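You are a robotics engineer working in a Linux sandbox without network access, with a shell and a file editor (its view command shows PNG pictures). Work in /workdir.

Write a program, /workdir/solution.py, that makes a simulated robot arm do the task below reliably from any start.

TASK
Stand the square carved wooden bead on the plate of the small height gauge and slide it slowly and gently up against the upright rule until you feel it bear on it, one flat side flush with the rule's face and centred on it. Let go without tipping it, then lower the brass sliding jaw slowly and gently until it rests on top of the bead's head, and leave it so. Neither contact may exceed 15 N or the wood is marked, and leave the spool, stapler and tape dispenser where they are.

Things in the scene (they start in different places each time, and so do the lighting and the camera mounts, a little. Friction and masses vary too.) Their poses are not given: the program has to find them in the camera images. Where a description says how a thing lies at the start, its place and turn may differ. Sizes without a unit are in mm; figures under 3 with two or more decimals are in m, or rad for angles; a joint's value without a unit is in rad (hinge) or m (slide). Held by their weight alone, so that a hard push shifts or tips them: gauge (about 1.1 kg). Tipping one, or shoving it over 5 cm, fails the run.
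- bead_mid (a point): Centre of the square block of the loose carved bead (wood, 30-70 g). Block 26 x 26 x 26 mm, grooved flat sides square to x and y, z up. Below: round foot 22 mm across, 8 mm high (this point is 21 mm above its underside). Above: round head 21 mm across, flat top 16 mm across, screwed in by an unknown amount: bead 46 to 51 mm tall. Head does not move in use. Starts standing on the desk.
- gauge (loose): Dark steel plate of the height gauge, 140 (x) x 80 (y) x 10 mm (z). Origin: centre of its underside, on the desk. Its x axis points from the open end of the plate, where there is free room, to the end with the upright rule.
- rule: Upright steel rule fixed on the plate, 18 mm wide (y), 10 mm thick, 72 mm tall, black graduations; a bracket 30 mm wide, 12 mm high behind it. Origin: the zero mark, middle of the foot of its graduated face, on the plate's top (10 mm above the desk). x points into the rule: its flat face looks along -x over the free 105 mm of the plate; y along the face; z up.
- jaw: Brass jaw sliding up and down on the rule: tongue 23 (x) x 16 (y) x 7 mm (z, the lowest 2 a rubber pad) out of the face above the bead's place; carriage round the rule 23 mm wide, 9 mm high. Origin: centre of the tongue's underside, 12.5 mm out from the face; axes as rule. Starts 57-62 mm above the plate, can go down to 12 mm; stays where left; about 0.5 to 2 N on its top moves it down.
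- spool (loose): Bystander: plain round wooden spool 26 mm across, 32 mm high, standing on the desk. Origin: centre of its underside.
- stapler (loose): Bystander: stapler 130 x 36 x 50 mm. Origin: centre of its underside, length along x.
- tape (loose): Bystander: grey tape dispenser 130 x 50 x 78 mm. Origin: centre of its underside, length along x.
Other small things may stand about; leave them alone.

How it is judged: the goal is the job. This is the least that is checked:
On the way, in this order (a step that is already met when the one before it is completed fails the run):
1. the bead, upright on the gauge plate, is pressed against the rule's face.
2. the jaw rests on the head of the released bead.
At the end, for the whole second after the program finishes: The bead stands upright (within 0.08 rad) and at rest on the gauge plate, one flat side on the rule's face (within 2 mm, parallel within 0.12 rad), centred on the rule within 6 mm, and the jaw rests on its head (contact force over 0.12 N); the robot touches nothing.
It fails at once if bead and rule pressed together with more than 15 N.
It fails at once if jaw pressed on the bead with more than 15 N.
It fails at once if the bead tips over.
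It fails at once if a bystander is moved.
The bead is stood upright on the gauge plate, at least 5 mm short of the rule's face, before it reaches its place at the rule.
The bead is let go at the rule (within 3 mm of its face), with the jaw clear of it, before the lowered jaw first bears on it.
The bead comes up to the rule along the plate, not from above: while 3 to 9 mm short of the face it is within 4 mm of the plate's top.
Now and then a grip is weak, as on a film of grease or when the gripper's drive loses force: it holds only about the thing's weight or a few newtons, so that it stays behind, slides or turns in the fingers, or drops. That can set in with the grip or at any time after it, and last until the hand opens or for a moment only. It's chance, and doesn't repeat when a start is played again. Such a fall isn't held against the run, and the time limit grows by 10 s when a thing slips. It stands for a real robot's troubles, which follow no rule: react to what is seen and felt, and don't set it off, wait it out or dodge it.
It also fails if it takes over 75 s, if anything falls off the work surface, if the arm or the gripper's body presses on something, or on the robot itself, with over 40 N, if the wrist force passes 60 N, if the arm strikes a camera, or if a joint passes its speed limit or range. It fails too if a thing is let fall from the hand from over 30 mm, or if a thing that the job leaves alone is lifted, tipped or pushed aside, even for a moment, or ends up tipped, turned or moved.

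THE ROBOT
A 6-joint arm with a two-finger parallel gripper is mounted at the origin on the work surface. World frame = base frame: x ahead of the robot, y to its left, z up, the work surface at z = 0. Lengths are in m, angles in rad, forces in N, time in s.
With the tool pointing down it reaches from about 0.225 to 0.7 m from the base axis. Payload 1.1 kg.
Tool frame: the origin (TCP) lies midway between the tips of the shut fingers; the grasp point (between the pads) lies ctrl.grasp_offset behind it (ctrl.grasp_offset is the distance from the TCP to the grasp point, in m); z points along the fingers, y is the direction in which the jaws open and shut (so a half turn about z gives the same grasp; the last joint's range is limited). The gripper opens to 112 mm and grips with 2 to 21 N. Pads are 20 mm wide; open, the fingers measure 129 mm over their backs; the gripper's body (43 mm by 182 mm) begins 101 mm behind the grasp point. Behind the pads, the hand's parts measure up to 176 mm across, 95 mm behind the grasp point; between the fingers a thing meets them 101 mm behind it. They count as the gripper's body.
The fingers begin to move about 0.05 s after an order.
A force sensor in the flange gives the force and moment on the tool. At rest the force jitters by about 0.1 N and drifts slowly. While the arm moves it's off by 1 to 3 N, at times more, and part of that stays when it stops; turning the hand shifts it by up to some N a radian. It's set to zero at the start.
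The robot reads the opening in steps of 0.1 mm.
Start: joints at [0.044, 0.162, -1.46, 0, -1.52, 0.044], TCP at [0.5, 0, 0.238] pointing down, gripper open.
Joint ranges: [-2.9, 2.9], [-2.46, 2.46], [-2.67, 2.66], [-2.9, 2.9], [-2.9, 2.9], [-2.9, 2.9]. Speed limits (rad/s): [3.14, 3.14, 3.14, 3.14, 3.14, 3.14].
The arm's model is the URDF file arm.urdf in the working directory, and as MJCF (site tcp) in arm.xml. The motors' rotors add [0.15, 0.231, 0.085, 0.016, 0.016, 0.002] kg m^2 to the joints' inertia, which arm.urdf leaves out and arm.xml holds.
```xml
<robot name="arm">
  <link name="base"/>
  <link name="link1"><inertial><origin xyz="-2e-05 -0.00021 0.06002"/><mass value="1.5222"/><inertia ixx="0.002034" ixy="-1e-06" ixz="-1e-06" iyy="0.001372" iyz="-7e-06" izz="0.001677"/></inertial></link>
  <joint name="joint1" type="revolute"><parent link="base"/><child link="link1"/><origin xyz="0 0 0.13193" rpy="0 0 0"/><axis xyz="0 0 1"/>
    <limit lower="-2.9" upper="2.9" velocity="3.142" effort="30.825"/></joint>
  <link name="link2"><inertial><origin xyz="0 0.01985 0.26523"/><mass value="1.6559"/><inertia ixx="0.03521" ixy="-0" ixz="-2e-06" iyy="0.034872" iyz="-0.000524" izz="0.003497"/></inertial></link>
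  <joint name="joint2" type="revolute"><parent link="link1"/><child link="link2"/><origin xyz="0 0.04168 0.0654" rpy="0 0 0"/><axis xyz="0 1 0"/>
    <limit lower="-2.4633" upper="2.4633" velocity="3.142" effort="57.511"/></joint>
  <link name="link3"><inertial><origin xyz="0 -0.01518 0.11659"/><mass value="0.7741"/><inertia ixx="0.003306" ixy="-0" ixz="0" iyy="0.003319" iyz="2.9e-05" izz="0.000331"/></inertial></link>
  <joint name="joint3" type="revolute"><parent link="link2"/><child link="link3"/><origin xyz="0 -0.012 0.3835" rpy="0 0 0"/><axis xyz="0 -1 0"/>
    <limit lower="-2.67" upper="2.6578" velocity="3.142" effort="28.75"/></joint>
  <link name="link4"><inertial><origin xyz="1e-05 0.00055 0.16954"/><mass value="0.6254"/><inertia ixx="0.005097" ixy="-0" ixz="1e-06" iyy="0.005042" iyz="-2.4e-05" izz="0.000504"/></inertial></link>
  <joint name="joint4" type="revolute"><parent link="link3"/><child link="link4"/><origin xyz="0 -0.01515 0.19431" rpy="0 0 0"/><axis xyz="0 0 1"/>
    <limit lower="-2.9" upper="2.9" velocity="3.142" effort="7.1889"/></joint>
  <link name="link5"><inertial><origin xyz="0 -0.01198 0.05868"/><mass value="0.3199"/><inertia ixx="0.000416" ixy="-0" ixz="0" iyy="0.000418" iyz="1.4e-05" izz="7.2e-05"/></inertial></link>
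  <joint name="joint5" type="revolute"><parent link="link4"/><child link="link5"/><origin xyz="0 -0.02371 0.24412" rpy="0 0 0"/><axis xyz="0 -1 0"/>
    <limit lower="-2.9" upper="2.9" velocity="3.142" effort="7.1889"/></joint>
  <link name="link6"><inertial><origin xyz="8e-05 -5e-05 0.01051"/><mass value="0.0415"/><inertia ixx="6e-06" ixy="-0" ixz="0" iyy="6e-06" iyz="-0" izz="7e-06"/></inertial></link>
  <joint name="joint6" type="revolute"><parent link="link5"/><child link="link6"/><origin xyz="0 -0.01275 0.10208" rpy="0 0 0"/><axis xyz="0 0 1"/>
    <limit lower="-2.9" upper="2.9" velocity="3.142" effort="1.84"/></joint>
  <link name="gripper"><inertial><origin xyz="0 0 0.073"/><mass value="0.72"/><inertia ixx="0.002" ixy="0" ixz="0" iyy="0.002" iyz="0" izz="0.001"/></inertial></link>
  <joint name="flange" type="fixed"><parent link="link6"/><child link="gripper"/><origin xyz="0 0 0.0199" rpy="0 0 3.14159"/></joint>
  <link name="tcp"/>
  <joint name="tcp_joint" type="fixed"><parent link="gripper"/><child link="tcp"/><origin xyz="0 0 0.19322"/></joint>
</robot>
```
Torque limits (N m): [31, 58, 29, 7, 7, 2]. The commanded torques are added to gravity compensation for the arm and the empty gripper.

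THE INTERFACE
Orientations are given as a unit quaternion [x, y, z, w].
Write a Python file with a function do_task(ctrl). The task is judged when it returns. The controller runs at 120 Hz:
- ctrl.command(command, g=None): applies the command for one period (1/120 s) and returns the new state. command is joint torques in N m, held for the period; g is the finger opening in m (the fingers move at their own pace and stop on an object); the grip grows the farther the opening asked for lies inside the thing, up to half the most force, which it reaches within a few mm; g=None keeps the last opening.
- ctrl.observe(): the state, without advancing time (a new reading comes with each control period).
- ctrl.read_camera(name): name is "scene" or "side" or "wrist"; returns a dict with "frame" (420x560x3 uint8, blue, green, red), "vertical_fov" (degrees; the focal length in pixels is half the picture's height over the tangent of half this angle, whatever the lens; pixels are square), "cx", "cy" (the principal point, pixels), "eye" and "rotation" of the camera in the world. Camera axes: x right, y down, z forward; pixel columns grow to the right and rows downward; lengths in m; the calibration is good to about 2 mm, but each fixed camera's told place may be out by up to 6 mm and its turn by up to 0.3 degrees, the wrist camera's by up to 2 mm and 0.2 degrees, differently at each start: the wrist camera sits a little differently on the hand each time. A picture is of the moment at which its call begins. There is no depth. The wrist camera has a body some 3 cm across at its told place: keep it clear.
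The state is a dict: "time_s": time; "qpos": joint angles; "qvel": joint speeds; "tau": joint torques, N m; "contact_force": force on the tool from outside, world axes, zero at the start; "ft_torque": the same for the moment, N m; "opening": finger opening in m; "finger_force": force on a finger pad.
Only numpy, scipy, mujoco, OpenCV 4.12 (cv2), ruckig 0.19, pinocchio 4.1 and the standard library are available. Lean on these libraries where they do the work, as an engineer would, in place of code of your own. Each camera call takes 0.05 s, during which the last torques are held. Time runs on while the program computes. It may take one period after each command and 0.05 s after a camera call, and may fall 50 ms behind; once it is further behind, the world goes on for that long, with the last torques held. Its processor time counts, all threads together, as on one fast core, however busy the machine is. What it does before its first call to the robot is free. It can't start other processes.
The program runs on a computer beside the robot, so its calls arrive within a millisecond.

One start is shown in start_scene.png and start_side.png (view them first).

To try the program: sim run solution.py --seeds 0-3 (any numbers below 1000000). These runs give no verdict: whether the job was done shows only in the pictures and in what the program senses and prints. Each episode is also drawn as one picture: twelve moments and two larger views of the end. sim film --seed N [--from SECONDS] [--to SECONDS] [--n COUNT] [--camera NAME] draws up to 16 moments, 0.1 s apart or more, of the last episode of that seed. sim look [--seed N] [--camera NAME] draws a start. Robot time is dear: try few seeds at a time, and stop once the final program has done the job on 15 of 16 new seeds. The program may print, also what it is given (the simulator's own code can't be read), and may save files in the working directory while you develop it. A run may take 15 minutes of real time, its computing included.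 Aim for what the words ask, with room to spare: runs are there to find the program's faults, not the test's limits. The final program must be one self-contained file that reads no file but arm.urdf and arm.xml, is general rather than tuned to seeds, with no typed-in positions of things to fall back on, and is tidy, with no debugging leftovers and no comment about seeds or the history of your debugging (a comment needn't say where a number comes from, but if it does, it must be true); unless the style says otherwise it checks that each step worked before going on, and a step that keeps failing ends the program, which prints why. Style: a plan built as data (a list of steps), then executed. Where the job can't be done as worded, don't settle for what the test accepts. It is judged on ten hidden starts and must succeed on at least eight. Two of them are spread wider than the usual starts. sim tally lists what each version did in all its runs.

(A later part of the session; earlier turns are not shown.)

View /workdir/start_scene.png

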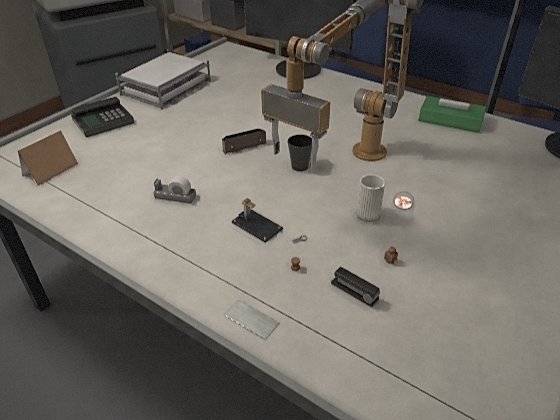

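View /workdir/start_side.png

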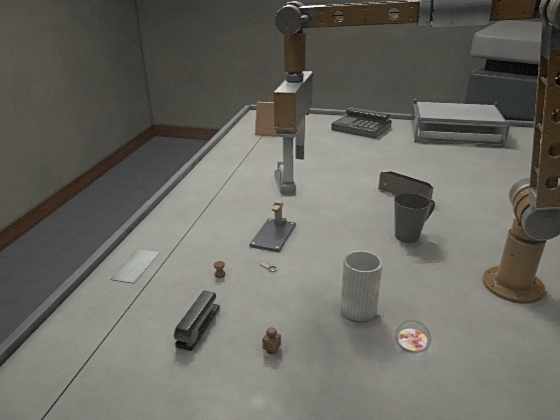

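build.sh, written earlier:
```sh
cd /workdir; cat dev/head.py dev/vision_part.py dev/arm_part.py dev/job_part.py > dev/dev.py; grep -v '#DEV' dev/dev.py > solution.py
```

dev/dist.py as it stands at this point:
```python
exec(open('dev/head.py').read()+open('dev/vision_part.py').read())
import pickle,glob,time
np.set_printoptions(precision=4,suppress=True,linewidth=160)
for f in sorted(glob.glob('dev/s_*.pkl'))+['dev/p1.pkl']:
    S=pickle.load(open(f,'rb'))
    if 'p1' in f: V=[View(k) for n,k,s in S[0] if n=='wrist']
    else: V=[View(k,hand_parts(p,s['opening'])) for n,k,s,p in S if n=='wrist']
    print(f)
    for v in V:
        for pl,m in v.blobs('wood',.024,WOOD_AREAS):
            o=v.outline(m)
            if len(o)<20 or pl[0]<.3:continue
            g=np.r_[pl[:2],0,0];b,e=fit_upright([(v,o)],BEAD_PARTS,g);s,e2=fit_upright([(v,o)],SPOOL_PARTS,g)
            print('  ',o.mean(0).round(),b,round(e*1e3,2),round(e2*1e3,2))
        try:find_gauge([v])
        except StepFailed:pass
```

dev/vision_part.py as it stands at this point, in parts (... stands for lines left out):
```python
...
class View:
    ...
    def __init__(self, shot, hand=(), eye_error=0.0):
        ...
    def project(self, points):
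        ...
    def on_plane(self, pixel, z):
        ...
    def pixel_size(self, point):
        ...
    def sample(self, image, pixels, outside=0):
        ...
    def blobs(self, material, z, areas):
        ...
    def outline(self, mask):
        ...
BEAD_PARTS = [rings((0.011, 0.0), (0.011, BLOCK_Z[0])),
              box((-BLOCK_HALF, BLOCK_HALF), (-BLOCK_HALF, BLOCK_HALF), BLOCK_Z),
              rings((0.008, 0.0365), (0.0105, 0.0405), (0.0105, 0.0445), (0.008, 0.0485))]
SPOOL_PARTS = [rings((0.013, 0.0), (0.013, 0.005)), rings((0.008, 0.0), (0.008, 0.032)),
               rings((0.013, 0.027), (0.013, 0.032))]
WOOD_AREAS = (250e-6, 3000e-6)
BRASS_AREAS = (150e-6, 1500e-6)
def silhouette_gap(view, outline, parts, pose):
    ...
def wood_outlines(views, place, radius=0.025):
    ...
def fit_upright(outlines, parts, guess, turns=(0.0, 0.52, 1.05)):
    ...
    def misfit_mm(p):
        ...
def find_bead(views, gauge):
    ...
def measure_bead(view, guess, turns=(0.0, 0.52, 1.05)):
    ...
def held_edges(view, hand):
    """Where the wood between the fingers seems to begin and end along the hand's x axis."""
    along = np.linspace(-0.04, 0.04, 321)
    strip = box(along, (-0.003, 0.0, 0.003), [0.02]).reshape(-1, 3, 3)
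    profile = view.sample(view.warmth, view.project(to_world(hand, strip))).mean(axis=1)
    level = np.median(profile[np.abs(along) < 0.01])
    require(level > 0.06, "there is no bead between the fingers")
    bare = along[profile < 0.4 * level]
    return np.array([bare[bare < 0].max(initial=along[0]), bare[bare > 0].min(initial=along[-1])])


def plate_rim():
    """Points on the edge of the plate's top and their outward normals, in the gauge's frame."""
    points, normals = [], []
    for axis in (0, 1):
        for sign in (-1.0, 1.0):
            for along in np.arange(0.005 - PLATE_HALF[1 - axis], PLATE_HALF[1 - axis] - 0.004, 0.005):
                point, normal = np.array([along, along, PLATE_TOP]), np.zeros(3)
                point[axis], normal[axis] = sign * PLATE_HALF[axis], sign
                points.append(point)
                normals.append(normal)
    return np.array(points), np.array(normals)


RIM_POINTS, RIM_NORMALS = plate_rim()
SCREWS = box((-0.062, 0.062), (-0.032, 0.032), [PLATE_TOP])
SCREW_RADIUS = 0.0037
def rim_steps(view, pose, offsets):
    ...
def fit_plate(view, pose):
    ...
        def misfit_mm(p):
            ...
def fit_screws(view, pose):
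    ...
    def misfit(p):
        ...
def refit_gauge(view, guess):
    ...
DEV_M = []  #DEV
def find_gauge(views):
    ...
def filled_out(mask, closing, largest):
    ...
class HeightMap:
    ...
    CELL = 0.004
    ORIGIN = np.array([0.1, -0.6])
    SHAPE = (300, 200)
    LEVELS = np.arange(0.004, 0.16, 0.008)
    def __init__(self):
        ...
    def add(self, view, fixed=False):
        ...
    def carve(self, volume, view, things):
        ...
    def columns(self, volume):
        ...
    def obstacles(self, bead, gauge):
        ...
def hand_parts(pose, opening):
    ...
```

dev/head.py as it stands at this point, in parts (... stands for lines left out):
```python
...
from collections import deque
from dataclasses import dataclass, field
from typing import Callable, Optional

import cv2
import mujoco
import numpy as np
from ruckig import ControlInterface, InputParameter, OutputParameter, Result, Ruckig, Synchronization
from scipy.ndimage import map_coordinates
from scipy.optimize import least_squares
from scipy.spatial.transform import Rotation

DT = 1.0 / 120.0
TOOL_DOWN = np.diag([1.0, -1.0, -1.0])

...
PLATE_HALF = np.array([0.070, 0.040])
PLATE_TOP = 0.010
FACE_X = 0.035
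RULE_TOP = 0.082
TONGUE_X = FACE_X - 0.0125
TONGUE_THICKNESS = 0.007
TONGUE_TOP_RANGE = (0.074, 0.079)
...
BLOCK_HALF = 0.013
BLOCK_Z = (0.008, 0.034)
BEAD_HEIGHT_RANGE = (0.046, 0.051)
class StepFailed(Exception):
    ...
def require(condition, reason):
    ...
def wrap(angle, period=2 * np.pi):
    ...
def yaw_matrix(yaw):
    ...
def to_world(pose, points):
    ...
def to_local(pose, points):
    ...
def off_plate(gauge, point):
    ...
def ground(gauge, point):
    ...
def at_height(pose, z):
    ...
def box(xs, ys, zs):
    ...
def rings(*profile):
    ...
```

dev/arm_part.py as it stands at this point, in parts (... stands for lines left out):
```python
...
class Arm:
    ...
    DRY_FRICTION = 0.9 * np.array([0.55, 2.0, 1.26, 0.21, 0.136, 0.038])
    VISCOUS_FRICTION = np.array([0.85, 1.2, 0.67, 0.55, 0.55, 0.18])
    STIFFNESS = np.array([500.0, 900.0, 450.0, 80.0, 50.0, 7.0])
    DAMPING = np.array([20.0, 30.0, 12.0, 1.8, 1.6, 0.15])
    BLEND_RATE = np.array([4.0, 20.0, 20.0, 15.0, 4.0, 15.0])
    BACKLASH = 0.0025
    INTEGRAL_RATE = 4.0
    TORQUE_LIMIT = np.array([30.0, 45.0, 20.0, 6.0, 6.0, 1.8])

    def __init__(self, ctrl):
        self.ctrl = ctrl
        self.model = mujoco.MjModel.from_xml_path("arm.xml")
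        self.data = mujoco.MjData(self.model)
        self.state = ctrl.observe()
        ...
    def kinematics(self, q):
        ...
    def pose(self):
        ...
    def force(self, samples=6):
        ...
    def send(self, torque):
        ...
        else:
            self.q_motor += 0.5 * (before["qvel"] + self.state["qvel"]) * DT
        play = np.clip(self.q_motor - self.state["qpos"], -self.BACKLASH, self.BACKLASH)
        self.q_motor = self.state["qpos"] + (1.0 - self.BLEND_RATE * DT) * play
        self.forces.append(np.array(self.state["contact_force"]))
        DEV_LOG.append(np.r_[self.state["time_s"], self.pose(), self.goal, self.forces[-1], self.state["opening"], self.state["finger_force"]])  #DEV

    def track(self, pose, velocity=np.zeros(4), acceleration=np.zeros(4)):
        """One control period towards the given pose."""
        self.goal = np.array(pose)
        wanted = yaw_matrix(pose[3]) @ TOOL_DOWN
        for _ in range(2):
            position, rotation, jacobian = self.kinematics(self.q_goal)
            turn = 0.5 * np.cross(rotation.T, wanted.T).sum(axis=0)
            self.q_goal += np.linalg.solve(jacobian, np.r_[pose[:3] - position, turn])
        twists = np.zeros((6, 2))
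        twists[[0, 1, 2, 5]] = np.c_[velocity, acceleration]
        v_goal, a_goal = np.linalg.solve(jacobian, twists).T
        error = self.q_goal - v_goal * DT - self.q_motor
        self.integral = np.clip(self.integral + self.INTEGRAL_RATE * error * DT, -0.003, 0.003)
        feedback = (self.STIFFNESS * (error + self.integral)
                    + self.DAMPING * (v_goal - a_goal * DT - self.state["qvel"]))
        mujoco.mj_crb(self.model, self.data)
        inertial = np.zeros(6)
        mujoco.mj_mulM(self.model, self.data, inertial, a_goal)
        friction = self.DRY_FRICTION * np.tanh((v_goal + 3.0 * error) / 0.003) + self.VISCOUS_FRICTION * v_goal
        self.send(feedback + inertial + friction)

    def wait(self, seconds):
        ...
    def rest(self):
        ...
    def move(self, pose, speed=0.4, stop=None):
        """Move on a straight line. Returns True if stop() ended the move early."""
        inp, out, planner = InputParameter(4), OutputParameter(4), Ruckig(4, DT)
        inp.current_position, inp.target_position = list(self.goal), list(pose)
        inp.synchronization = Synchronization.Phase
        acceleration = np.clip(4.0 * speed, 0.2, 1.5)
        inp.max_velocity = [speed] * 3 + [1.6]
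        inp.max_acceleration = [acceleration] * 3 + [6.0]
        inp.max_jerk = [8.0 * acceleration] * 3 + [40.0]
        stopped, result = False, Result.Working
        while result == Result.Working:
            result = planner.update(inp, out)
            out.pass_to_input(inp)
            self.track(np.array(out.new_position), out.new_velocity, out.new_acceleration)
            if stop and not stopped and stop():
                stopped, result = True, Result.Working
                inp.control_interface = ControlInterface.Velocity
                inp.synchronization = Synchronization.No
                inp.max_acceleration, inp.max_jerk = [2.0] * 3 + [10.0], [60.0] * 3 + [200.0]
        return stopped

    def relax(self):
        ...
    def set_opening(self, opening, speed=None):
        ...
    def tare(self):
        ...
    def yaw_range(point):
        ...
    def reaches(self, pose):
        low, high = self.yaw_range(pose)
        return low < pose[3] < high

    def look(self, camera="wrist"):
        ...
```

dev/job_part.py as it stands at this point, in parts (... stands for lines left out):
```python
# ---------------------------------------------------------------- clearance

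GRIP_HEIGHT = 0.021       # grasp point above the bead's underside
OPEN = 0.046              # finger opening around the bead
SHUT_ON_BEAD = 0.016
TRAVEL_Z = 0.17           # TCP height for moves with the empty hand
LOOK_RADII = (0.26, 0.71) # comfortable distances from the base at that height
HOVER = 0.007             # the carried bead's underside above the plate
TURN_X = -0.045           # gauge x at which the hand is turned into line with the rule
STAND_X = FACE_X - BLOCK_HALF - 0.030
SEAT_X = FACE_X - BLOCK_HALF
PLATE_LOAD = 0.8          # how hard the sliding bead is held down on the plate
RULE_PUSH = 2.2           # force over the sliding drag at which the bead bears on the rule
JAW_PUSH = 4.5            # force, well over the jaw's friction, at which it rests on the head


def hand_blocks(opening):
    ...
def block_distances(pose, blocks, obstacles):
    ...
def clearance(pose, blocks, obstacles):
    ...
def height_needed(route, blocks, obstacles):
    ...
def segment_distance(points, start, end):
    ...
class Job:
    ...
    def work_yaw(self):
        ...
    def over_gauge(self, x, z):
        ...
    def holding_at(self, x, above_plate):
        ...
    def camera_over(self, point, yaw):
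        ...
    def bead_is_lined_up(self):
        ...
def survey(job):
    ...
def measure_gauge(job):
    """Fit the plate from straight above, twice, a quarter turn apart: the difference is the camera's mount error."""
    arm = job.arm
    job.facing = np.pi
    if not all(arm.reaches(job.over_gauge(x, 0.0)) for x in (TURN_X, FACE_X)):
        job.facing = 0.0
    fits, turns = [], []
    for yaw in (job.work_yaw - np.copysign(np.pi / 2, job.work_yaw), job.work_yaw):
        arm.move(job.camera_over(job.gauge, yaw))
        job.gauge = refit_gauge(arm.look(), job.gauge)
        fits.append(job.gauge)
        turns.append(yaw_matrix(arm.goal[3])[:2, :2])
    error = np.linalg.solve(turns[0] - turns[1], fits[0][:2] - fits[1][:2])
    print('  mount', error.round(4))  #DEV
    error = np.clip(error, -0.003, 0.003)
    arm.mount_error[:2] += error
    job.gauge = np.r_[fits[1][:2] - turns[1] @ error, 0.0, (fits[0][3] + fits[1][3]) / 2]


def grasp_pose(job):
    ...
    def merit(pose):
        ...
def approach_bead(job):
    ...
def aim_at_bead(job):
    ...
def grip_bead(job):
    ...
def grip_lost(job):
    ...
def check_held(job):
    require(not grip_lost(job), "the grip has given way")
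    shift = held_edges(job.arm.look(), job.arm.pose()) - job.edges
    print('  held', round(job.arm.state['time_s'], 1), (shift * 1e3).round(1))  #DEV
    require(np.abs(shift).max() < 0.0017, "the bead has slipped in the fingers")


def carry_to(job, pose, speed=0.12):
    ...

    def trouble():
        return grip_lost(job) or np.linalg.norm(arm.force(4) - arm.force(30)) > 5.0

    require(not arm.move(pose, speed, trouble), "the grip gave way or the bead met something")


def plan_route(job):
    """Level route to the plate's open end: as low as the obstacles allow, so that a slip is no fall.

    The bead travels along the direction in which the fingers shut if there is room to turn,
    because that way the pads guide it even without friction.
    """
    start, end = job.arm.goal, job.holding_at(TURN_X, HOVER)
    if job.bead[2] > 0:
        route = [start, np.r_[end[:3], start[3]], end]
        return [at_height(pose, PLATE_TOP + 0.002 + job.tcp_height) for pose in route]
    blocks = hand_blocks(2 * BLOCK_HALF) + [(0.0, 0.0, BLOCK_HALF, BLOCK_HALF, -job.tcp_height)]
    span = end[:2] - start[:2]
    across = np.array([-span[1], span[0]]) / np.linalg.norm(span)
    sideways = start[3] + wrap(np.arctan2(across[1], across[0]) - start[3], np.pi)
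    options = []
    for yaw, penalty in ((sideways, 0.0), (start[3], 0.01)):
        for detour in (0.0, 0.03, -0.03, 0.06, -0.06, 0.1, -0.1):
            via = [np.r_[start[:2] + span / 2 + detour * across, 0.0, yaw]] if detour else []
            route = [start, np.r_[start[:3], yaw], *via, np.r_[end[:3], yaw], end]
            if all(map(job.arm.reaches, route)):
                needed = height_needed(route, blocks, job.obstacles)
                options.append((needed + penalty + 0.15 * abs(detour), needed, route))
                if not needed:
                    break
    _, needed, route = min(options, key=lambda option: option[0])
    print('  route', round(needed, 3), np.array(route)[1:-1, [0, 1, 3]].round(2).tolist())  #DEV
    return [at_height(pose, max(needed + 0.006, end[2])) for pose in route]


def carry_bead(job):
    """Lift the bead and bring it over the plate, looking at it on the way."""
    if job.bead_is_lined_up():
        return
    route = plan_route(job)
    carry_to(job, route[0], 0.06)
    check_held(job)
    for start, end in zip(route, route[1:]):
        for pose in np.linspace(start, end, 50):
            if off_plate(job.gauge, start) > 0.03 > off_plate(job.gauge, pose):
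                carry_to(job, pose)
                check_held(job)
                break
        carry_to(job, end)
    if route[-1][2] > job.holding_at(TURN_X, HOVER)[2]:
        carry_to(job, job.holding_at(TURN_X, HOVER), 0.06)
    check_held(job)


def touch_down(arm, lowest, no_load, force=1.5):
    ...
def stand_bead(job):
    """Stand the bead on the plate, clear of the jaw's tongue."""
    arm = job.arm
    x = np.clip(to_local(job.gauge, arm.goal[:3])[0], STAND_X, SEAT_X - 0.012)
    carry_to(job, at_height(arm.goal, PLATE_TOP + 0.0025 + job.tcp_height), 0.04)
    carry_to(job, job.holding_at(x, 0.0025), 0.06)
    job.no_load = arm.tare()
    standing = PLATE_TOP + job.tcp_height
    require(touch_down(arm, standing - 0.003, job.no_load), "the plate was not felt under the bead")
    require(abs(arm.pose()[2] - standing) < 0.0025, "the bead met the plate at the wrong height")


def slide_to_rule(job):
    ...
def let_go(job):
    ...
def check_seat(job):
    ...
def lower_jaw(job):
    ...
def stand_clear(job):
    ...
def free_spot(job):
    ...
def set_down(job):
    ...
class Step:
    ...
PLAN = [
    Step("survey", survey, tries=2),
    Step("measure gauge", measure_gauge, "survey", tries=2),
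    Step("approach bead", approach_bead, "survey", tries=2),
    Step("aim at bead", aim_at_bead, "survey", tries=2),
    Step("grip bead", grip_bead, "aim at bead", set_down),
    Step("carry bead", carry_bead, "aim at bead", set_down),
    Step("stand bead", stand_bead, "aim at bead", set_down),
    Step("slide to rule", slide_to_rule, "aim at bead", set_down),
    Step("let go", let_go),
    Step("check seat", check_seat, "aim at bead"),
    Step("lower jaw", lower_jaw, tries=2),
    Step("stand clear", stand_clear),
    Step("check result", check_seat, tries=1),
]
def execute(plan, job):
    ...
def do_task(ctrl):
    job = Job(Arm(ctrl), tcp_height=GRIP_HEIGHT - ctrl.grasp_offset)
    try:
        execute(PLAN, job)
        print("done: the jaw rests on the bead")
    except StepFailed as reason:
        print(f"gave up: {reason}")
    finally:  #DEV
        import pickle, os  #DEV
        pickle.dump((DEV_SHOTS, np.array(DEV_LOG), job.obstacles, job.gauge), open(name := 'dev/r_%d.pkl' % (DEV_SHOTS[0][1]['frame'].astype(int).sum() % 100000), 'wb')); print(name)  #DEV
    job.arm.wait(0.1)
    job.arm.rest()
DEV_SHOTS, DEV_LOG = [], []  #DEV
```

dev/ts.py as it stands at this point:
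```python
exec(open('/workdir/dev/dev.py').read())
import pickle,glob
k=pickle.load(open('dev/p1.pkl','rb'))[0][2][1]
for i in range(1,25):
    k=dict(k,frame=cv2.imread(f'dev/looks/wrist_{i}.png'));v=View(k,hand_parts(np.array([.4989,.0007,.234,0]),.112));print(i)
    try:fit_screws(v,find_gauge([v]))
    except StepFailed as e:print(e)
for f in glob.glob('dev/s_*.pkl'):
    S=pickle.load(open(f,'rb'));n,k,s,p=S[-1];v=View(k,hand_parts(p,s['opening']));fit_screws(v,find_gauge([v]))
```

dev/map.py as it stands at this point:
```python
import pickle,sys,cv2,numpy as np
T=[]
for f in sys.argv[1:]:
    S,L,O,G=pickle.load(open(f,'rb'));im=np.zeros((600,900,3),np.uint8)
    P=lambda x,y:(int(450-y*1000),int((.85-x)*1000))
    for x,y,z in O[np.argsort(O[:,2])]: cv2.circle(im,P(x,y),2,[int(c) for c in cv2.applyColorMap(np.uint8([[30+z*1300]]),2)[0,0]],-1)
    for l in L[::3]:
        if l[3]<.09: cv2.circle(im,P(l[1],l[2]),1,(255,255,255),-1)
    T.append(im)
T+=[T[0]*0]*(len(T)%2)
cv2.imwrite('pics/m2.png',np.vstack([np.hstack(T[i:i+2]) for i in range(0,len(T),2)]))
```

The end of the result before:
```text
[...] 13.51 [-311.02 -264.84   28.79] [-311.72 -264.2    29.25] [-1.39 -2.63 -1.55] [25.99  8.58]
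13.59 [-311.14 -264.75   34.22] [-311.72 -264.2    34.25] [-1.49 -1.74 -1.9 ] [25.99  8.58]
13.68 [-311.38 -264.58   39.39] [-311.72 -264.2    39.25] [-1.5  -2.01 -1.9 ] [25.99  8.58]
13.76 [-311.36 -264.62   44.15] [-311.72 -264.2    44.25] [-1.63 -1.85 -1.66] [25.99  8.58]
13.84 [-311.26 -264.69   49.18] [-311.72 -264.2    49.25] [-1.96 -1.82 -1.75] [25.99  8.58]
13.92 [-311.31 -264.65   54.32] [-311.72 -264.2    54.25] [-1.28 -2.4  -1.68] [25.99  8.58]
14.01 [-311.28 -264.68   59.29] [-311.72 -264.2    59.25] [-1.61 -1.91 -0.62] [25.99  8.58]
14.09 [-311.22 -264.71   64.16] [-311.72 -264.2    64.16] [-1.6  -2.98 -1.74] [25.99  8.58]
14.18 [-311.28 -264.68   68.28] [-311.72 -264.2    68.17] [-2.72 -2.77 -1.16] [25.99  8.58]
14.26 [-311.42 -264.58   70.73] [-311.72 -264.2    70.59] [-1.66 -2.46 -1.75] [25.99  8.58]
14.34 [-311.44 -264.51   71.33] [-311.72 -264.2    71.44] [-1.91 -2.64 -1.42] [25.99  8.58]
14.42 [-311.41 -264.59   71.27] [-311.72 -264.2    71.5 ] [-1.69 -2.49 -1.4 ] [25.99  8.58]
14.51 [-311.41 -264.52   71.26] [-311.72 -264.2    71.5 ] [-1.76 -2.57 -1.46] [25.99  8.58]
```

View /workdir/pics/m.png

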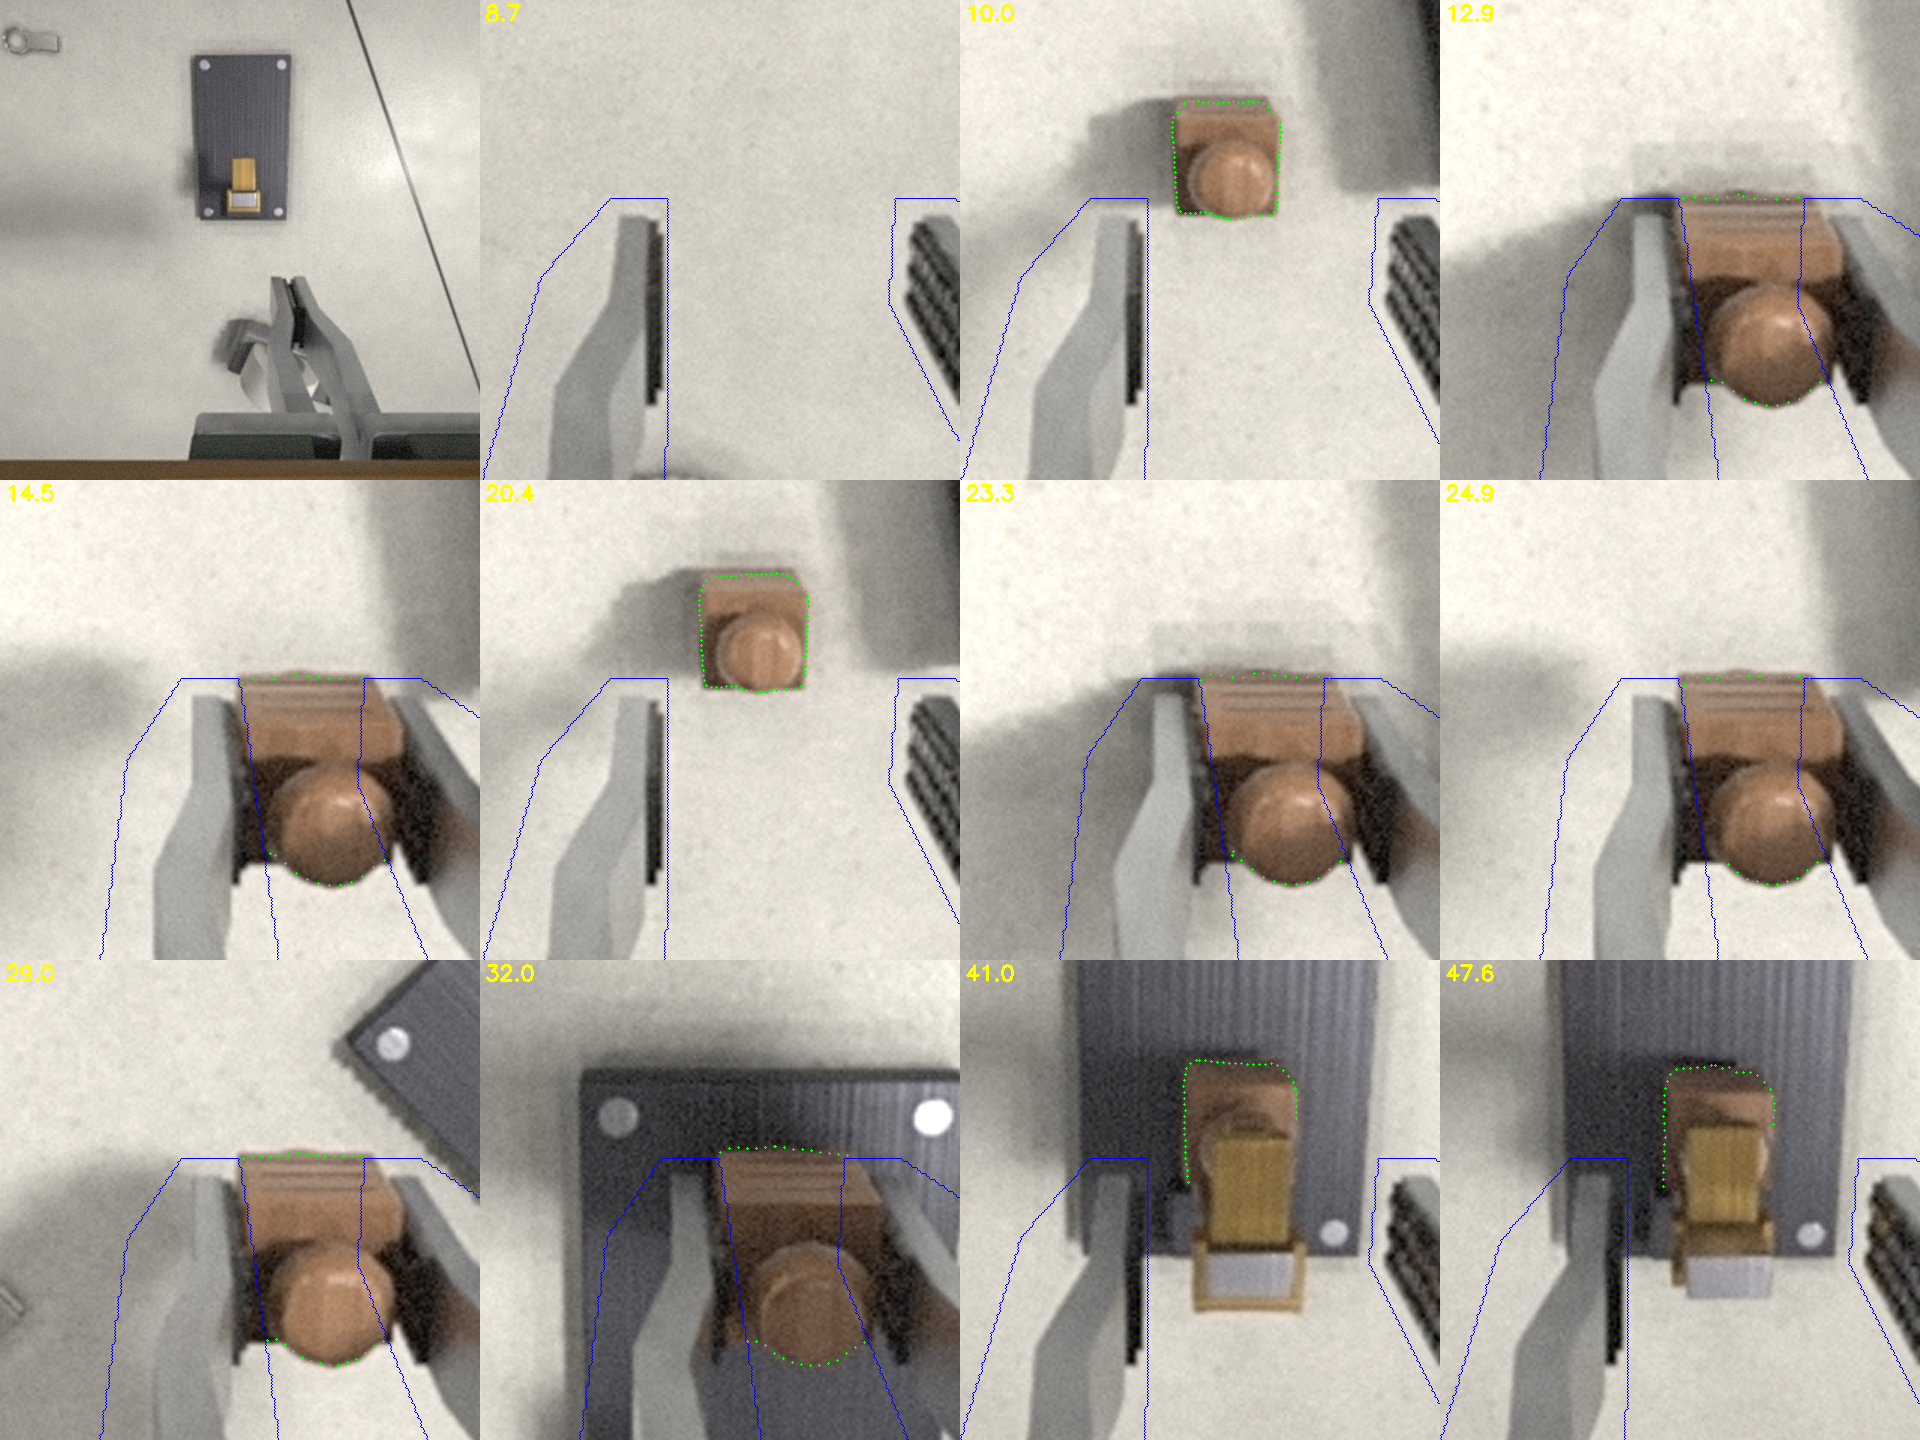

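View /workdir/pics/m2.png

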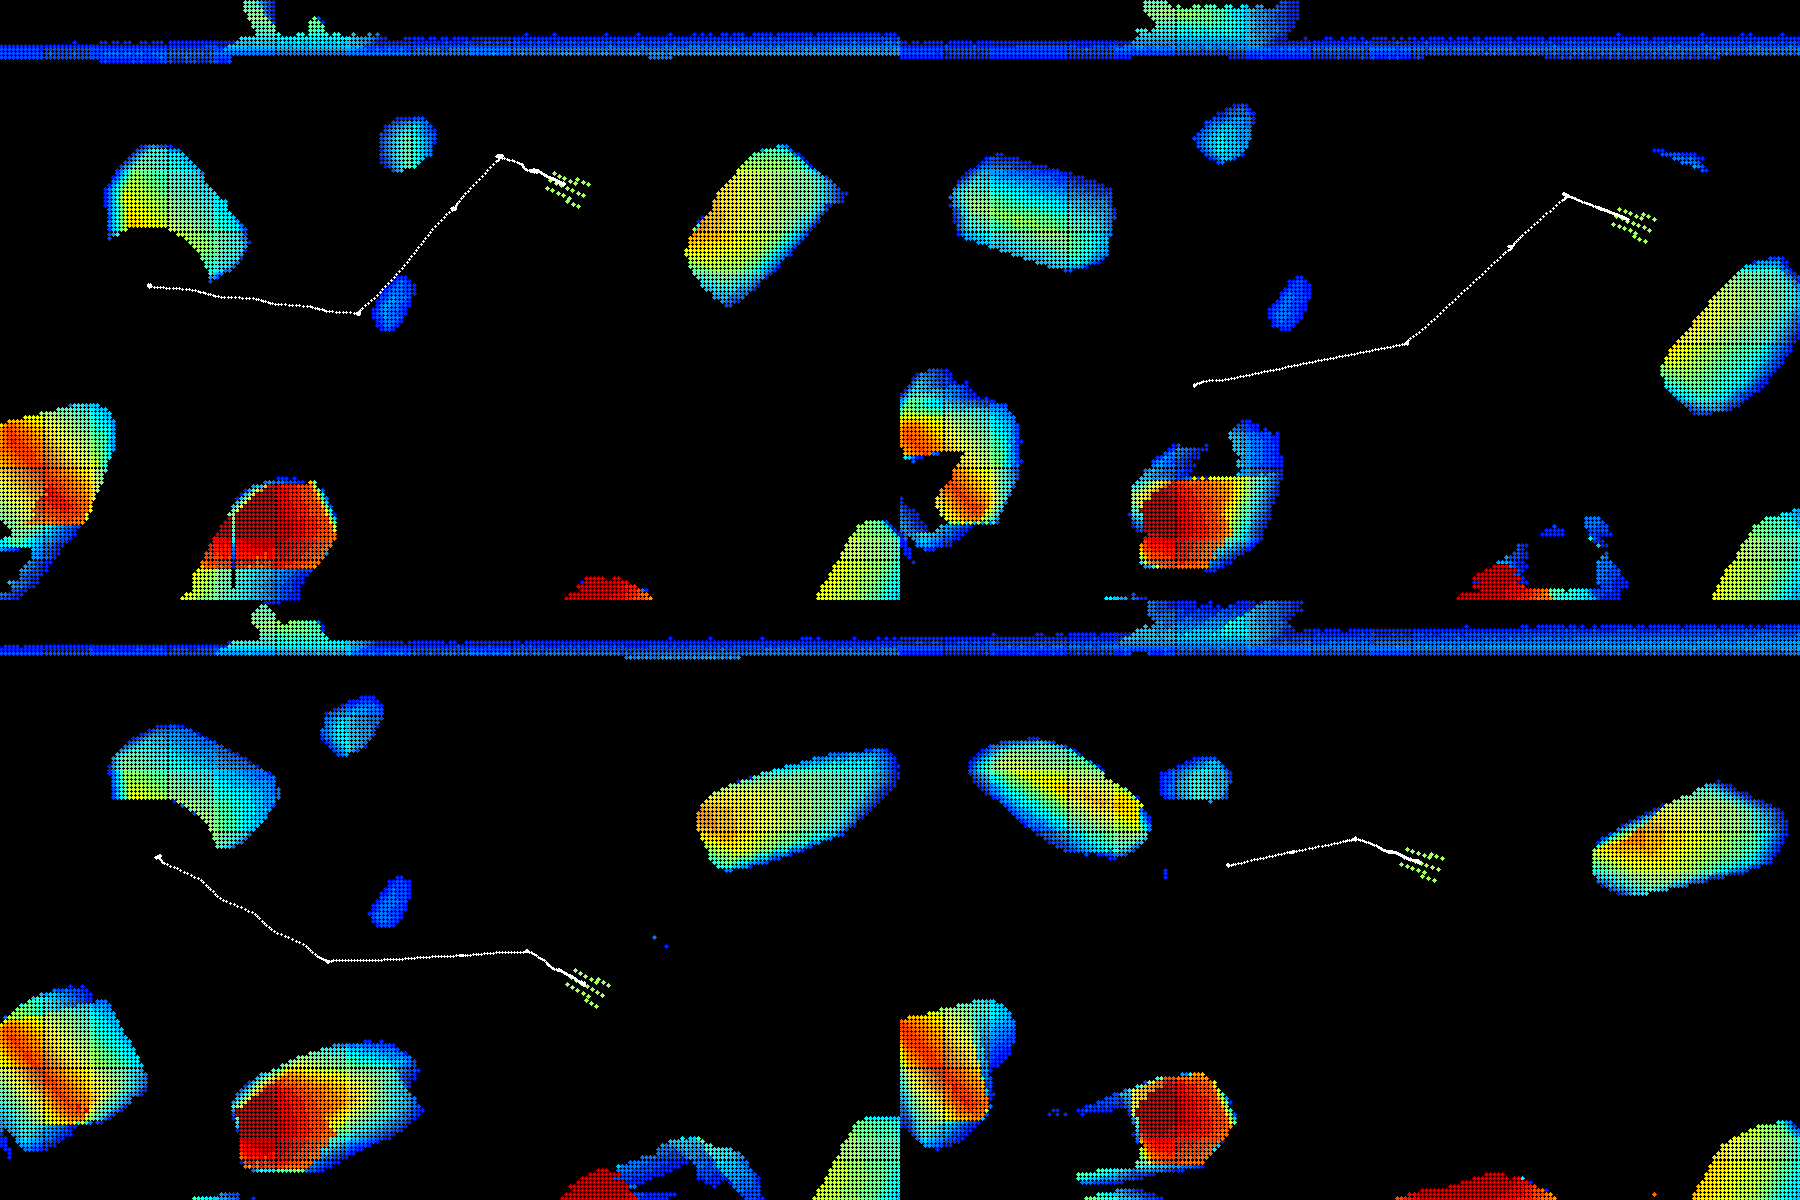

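```bash
cd /workdir; cat > dev/ed.py <<'E'
def rep(s,a,b):
    assert s.count(a)==1,(a,s.count(a)); return s.replace(a,b)
def between(s,a,b,new):
    i=s.index(a);j=s.index(b,i);return s[:i]+new+s[j:]
E
python - <<'E'
exec(open('dev/ed.py').read())
s=open('dev/vision_part.py').read()
s=between(s,"    profile = view.sample(view.warmth","def plate_rim",'''    profile = view.sample(view.warmth, view.project(to_world(hand, strip))).mean(axis=1)
    wood = binary_closing(profile > 0.045, np.ones(17, bool))     # glare leaves gaps of a few mm
    require(wood[np.abs(along) < 0.005].all(), "there is no bead between the fingers")
    bare = along[~wood]
    return np.array([bare[bare < 0].max(), bare[bare > 0].min()])


''')
open('dev/vision_part.py','w').write(s)
s=open('dev/head.py').read()
s=rep(s,"import map_coordinates","import binary_closing, map_coordinates")
open('dev/head.py','w').write(s)

s=open('dev/arm_part.py').read()
s=between(s,"    def track(","        twists = ",'''    def solve(self, pose, q, iterations):
        """Joint angles for a pose, by Newton steps from q, and the Jacobian there."""
        wanted = yaw_matrix(pose[3]) @ TOOL_DOWN
        for _ in range(iterations):
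            position, rotation, jacobian = self.kinematics(q)
            turn = 0.5 * np.cross(rotation.T, wanted.T).sum(axis=0)
            q = q + np.linalg.solve(jacobian, np.r_[pose[:3] - position, turn])
        return q, jacobian

    def track(self, pose, velocity=np.zeros(4), acceleration=np.zeros(4)):
        """One control period towards the given pose."""
        self.goal = np.array(pose)
        self.q_goal, jacobian = self.solve(pose, self.q_goal, 2)
''')
s=between(s,"    def move(","        stopped, result = False",'''    def shortest_time(self, pose):
        """How long the straight line to a pose takes at constant speed with no joint above JOINT_SPEED."""
        q, fastest = self.q_goal, 0.0
        for between in np.linspace(self.goal, pose, 9):
            q, jacobian = self.solve(between, q, 2)
            rates = np.linalg.solve(jacobian, np.insert(pose - self.goal, 3, [0.0, 0.0]))
            fastest = max(fastest, np.abs(rates).max())
        return fastest / self.JOINT_SPEED

    def move(self, pose, speed=0.4, stop=None):
        """Move on a straight line. Returns True if stop() ended the move early."""
        inp, out, planner = InputParameter(4), OutputParameter(4), Ruckig(4, DT)
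        inp.current_position, inp.target_position = list(self.goal), list(pose)
        inp.synchronization = Synchronization.Phase
        acceleration = np.clip(4.0 * speed, 0.2, 1.5)
        joint_bound = np.abs(pose - self.goal) / max(self.shortest_time(pose), DT) + 0.001
        inp.max_velocity = list(np.minimum([speed] * 3 + [1.6], joint_bound))
        inp.max_acceleration = [acceleration] * 3 + [6.0]
        inp.max_jerk = [8.0 * acceleration] * 3 + [40.0]
''')
s=rep(s,"    TORQUE_LIMIT =","    JOINT_SPEED = 1.9\n    TORQUE_LIMIT =")
open('dev/arm_part.py','w').write(s)

s=open('dev/job_part.py').read()
s=rep(s,"GRIP_HEIGHT = 0.021 ","GRIP_HEIGHT = 0.018 ")
s=rep(s,"TURN_X = -0.045 ","TURN_X = -0.040 ")
s=rep(s,"BLOCK_HALF - 0.030","BLOCK_HALF - 0.022")
s=rep(s,"< 0.0017, \"the bead has slipped","< 0.002, \"the bead has slipped")
s=between(s,"def plan_route","def carry_bead",'''def route_through(start, places, end, sideways):
    """Hand poses from start to end by way of places, turning on the spot between the legs."""
    route = [start]
    for place in [*places, end[:2]]:
        here = route[-1]
        heading = np.arctan2(place[1] - here[1], place[0] - here[0])
        yaw = here[3] + wrap(heading + np.pi / 2 - here[3], np.pi) if sideways else here[3]
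        route += [np.r_[here[:3], yaw], np.r_[place, here[2], yaw]]
    return route + [end]


def plan_route(job):
    """Level route to the plate's open end: as low as the obstacles allow, so that a slip is no fall.

    The bead travels along the direction in which the fingers shut if there is room to turn,
    because that way the pads guide it even without friction.
    """
    start, end = job.arm.goal, job.holding_at(TURN_X, HOVER)
    if job.bead[2] > 0:
        return [at_height(pose, PLATE_TOP + SKIM + job.tcp_height) for pose in route_through(start, [], end, False)]
    blocks = hand_blocks(2 * BLOCK_HALF) + [(0.0, 0.0, BLOCK_HALF, BLOCK_HALF, -job.tcp_height)]
    span = end[:2] - start[:2]
    across = np.array([-span[1], span[0]]) / np.linalg.norm(span)
    detours = [(0.0, [])] + [(0.1 * abs(aside), [start[:2] + share * span + aside * across])
                             for aside in (0.03, -0.03, 0.06, -0.06, 0.09, -0.09, 0.13, -0.13)
                             for share in (0.5, 0.3, 0.7)]
    best_cost, best = np.inf, None
    for sideways in (True, False):
        for penalty, places in detours:
            penalty += 0.0 if sideways else 0.015
            route = route_through(start, places, end, sideways)
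            if penalty < best_cost and all(map(job.arm.reaches, route)):
                needed = height_needed(route, blocks, job.obstacles)
                if needed + penalty < best_cost:
                    best_cost, best = needed + penalty, [at_height(p, max(needed + 0.006, end[2])) for p in route]
    require(best, "there is no route to the plate")
    print('  route', best_cost, np.array(best).round(3)[2::2].tolist())  #DEV
    return best


''')
s=rep(s,"PLATE_TOP + 0.0025 + job","PLATE_TOP + SKIM + job");s=rep(s,"holding_at(x, 0.0025)","holding_at(x, SKIM)")
s=rep(s,"TURN_X = -0.040","SKIM = 0.0025             # the same, low enough for its head to pass under the jaw\nTURN_X = -0.040")
s=rep(s,"Stand the bead on the plate, clear of the jaw's tongue.","Stand the bead on the plate, well short of the rule.")
s=rep(s,'''    route = plan_route(job)
    carry_to''','''    job.arm.rest()
    route = plan_route(job)
    carry_to''')
open('dev/job_part.py','w').write(s)
s=open('dev/arm_part.py').read()
s=rep(s,"        return low < pose[3] < high","        return low < pose[3] < high and 0.23 < np.linalg.norm(pose[:2]) < 0.76")
open('dev/arm_part.py','w').write(s)
E
sh dev/build.sh
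cat > dev/te.py <<'E'
exec(open('/workdir/dev/dev.py').read())
import pickle,glob
for f in glob.glob('dev/r_*.pkl'):
    S,L,O,G=pickle.load(open(f,'rb'))
    print(f,[(held_edges(View(k),p)*1e3).round(1).tolist() for n,k,s,p in S[6:] if .025<s['opening']<.027])
T=[]
for f in ['dev/r_8518.pkl','dev/r_65731.pkl','dev/r_21321.pkl','dev/r_80395.pkl','dev/r_54199.pkl','dev/r_32383.pkl']:
    S,L,O,G=pickle.load(open(f,'rb'));H=HeightMap()
    for n,k,s,p in S[:6]: H.add(View(k,hand_parts(p,s['opening']) if n=='wrist' else ()),n!='wrist')
    im=np.zeros((500,700,3),np.uint8);P=lambda x,y:(int(450-y*1000),int((.8-x)*1000))
    for x,y,z in H.columns(H.possible): cv2.circle(im,P(x,y),2,(60,60,60),-1)
    for x,y,z in H.columns(H.possible&H.solid): cv2.circle(im,P(x,y),2,[int(c) for c in cv2.applyColorMap(np.uint8([[30+z*1300]]),2)[0,0]],-1)
    T.append(im)
cv2.imwrite('pics/m2.png',np.vstack([np.hstack(T[:3]),np.hstack(T[3:])]))
E
python dev/te.py
cat > dev/inject.py <<'E'

# development only: fake a greasy grip by loosening the fingers while hiding that from the program
_do_task=do_task
def do_task(ctrl):
    class W:
        grasp_offset=ctrl.grasp_offset;t0=None;done=False;on=False
        def observe(s):return ctrl.observe()
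        def read_camera(s,n):return ctrl.read_camera(n)
        def command(s,t,g=None):
            if s.on and g>.0265:s.on=False;s.done=True
            st=dict(ctrl.command(t,.0268 if s.on else g))
            if s.t0 is None and st['finger_force']>5:s.t0=st['time_s']
            if s.t0 and not s.done and not s.on and st['time_s']>s.t0+DELAY:s.on=True;print('  INJECT',st['time_s'])
            if s.on and HIDE:st['finger_force']=10.4;st['opening']=.026
            return st
    _do_task(W())
E
(cat dev/dev.py dev/inject.py; echo "DELAY=3.0;HIDE=True") > dev/i1.py; sim run dev/i1.py --seeds 23 | grep -v '^    plate\|cand\|screws'
(cat dev/dev.py dev/inject.py | sed 's/    job.facing = np.pi$/    job.facing = 0.0/'; echo "DELAY=2.6;HIDE=False") > dev/i2.py; sim run dev/i2.py --seeds 10 | grep -v '^    plate\|cand'
```

View /workdir/pics/m2.png

```text
dev/r_32383.pkl [[-20.8, 21.5], [-20.8, 21.2], [-20.5, 21.0], [-20.8, 21.8]]
dev/r_8518.pkl [[-20.5, 19.5], [-20.2, 19.8], [-20.2, 20.0], [-20.2, 19.8], [-20.5, 20.0], [-20.2, 20.7]]
dev/r_80395.pkl [[-20.8, 20.2], [-20.5, 20.2], [-20.5, 20.2], [-20.5, 21.0], [-38.2, 20.7]]
dev/r_21321.pkl [[-20.2, 19.8], [-20.2, 19.5], [-20.2, 20.0], [-20.2, 20.0]]
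dev/r_34708.pkl [[-18.8, 20.7], [-18.8, 20.7], [-19.2, 21.0], [-19.2, 21.0], [-18.5, 21.2], [-18.5, 21.2], [-18.5, 21.5], [-38.2, 21.8], [-38.2, 21.8], [-38.2, 21.8]]
dev/r_65731.pkl [[-22.2, 19.5], [-22.2, 19.5], [-22.2, 19.8], [-22.2, 19.5]]
dev/r_54199.pkl [[-21.0, 19.5], [-20.8, 19.3], [-20.8, 19.5], [-21.8, 20.0]]
seed 23: ran (36.48 s, 0.28 s of it while the program computed)
  peaks (forces smoothed over 0.04 s; joint_speed as a share of its limit): {'wrist_N': 3.8, 'joint_speed': 0.56}
  printed:
      0.0 s  survey
      4.6 s  measure gauge
      mount [-0.001  -0.0003]
      7.2 s  approach bead
      grasps [[-1.1, 18.5], [0.5, 17.9], [2.1, 18.5]]
      bead [0.5647 0.3014 0.     2.0635] 0.34 81
      grasps [[-1.1, 17.0], [0.5, 16.9], [2.1, 17.0]]
      9.3 s  aim at bead
      bead [0.5638 0.3007 0.     2.076 ] 1.23 79
      grasps [[-1.1, 18.0], [0.5, 17.1], [2.1, 18.0]]
     10.3 s  grip bead
      grip 0.026132 10.404045134782791 -0.00027488372116702515 [-0.02125  0.02025]
     13.0 s  carry bead
      route 0.009 [[0.518, 0.164, 0.024, -0.325], [0.692, -0.054, 0.024, 0.675]]
      held 13.9 [0.3 0. ]
      INJECT 15.6917
      held 19.3 [9.5 3.8]
      failed: the bead has slipped in the fingers
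     22.7 s  aim at bead
      bead [0.646  0.0042 0.     2.2631] 1.19 79
      grasps [[-0.9, 8.5], [0.7, 39.4], [2.3, 8.5]]
     23.1 s  grip bead
      failed: the fingers met something
     26.9 s  aim at bead
      bead [0.646  0.0042 0.     0.6946] 1.16 79
      grasps [[-0.9, 8.5], [0.7, 39.4], [2.3, 8.5]]
     27.2 s  grip bead
      failed: the fingers met something
     31.0 s  aim at bead
      bead [0.646  0.0042 0.     0.6944] 1.02 80
      grasps [[-0.9, 8.6], [0.7, 39.4], [2.3, 8.6]]
     31.3 s  grip bead
      failed: the fingers met something
    gave up: 'grip bead' keeps failing: the fingers met something
    dev/r_4595.pkl
seed 23 drawn, picture: /workdir/pics/film_18_23.png
1 run
seed 10: ran (58.48 s, 0.37 s of it while the program computed)
  peaks (forces smoothed over 0.04 s; joint_speed as a share of its limit): {'wrist_N': 4.6, 'joint_speed': 0.6}
  printed:
      0.0 s  survey
      4.6 s  measure gauge
    screws [ 6.3760e-01 -2.5570e-01 -1.9556e+00  8.0000e-04] 0.4 [0.88, 0.88, 0.89, 0.88]
    screws [ 6.4030e-01 -2.5730e-01 -1.9558e+00  8.0000e-04] 0.23 [0.87, 0.87, 0.89, 0.89]
      mount [-0.0013  0.0018]
      7.4 s  approach bead
      grasps [[-2.0, 2.6], [-0.4, 20.2], [1.2, 2.6]]
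      bead [ 0.4645  0.1557  0.     -0.3969] 0.3 80
      grasps [[-2.0, 4.3], [-0.4, 20.8], [1.2, 4.3]]
      9.6 s  aim at bead
      bead [ 0.4645  0.1556  0.     -0.3765] 0.51 82
      grasps [[-1.9, 3.9], [-0.4, 21.5], [1.2, 3.9]]
     10.7 s  grip bead
      grip 0.025993 10.425722301006317 -0.00033150544043272594 [-0.02275  0.02025]
     13.4 s  carry bead
      route 0.003 [[0.494, 0.029, 0.024, 0.231], [0.653, -0.221, 0.024, 0.565]]
      held 14.2 [0. 0.]
      INJECT 15.675
      failed: the grip gave way or the bead met something
     19.3 s  aim at bead
      bead [0.4776 0.0947 0.     0.2513] 0.7 81
      grasps [[-1.3, 16.1], [0.3, 23.9], [1.8, 16.1]]
     19.8 s  grip bead
      grip 0.025993 10.44425144791603 -0.0003215202668595194 [-0.02275  0.02075]
     22.5 s  carry bead
      route 0.003 [[0.539, -0.078, 0.024, 0.343], [0.653, -0.221, 0.024, 0.672]]
      held 23.3 [0. 0.]
      held 27.4 [ 0.5 -0.3]
      held 30.5 [ 0.5 -0.3]
     30.5 s  stand bead
      touch True [ 0.6379 -0.259   0.0167 -1.9571] [-0.  -0.   1.8]
     32.9 s  slide to rule
      bearing on the rule with 2.5 N
      rule 0.0001 [0.6 1.8 1. ] -0.33 4.101631287198315e-05
     36.5 s  let go
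     38.5 s  check seat
    screws [ 6.3820e-01 -2.5780e-01 -1.9553e+00 -4.0000e-04] 0.23 [0.89, 0.88, 0.88, 0.88]
      bead [ 0.6304 -0.2789  0.01   -1.9547] 0.5 28
      gap -0.6 mm, off centre 0.7 mm, turned 0.001 rad
     44.7 s  lower jaw
      touch True [ 0.6315 -0.2745  0.0673 -1.9551] [-0.8 -0.3  4.9]
     50.4 s  stand clear
     51.0 s  check result
    screws [ 6.3820e-01 -2.5770e-01 -1.9557e+00 -4.0000e-04] 0.23 [0.88, 0.88, 0.88, 0.88]
      bead [ 0.6302 -0.2791  0.01   -1.9791] 0.53 27
      gap -0.8 mm, off centre 0.6 mm, turned -0.023 rad
    done: the jaw rests on the bead
    dev/r_52986.pkl
seed 10 drawn, picture: /workdir/pics/film_19_10.png
1 run
```

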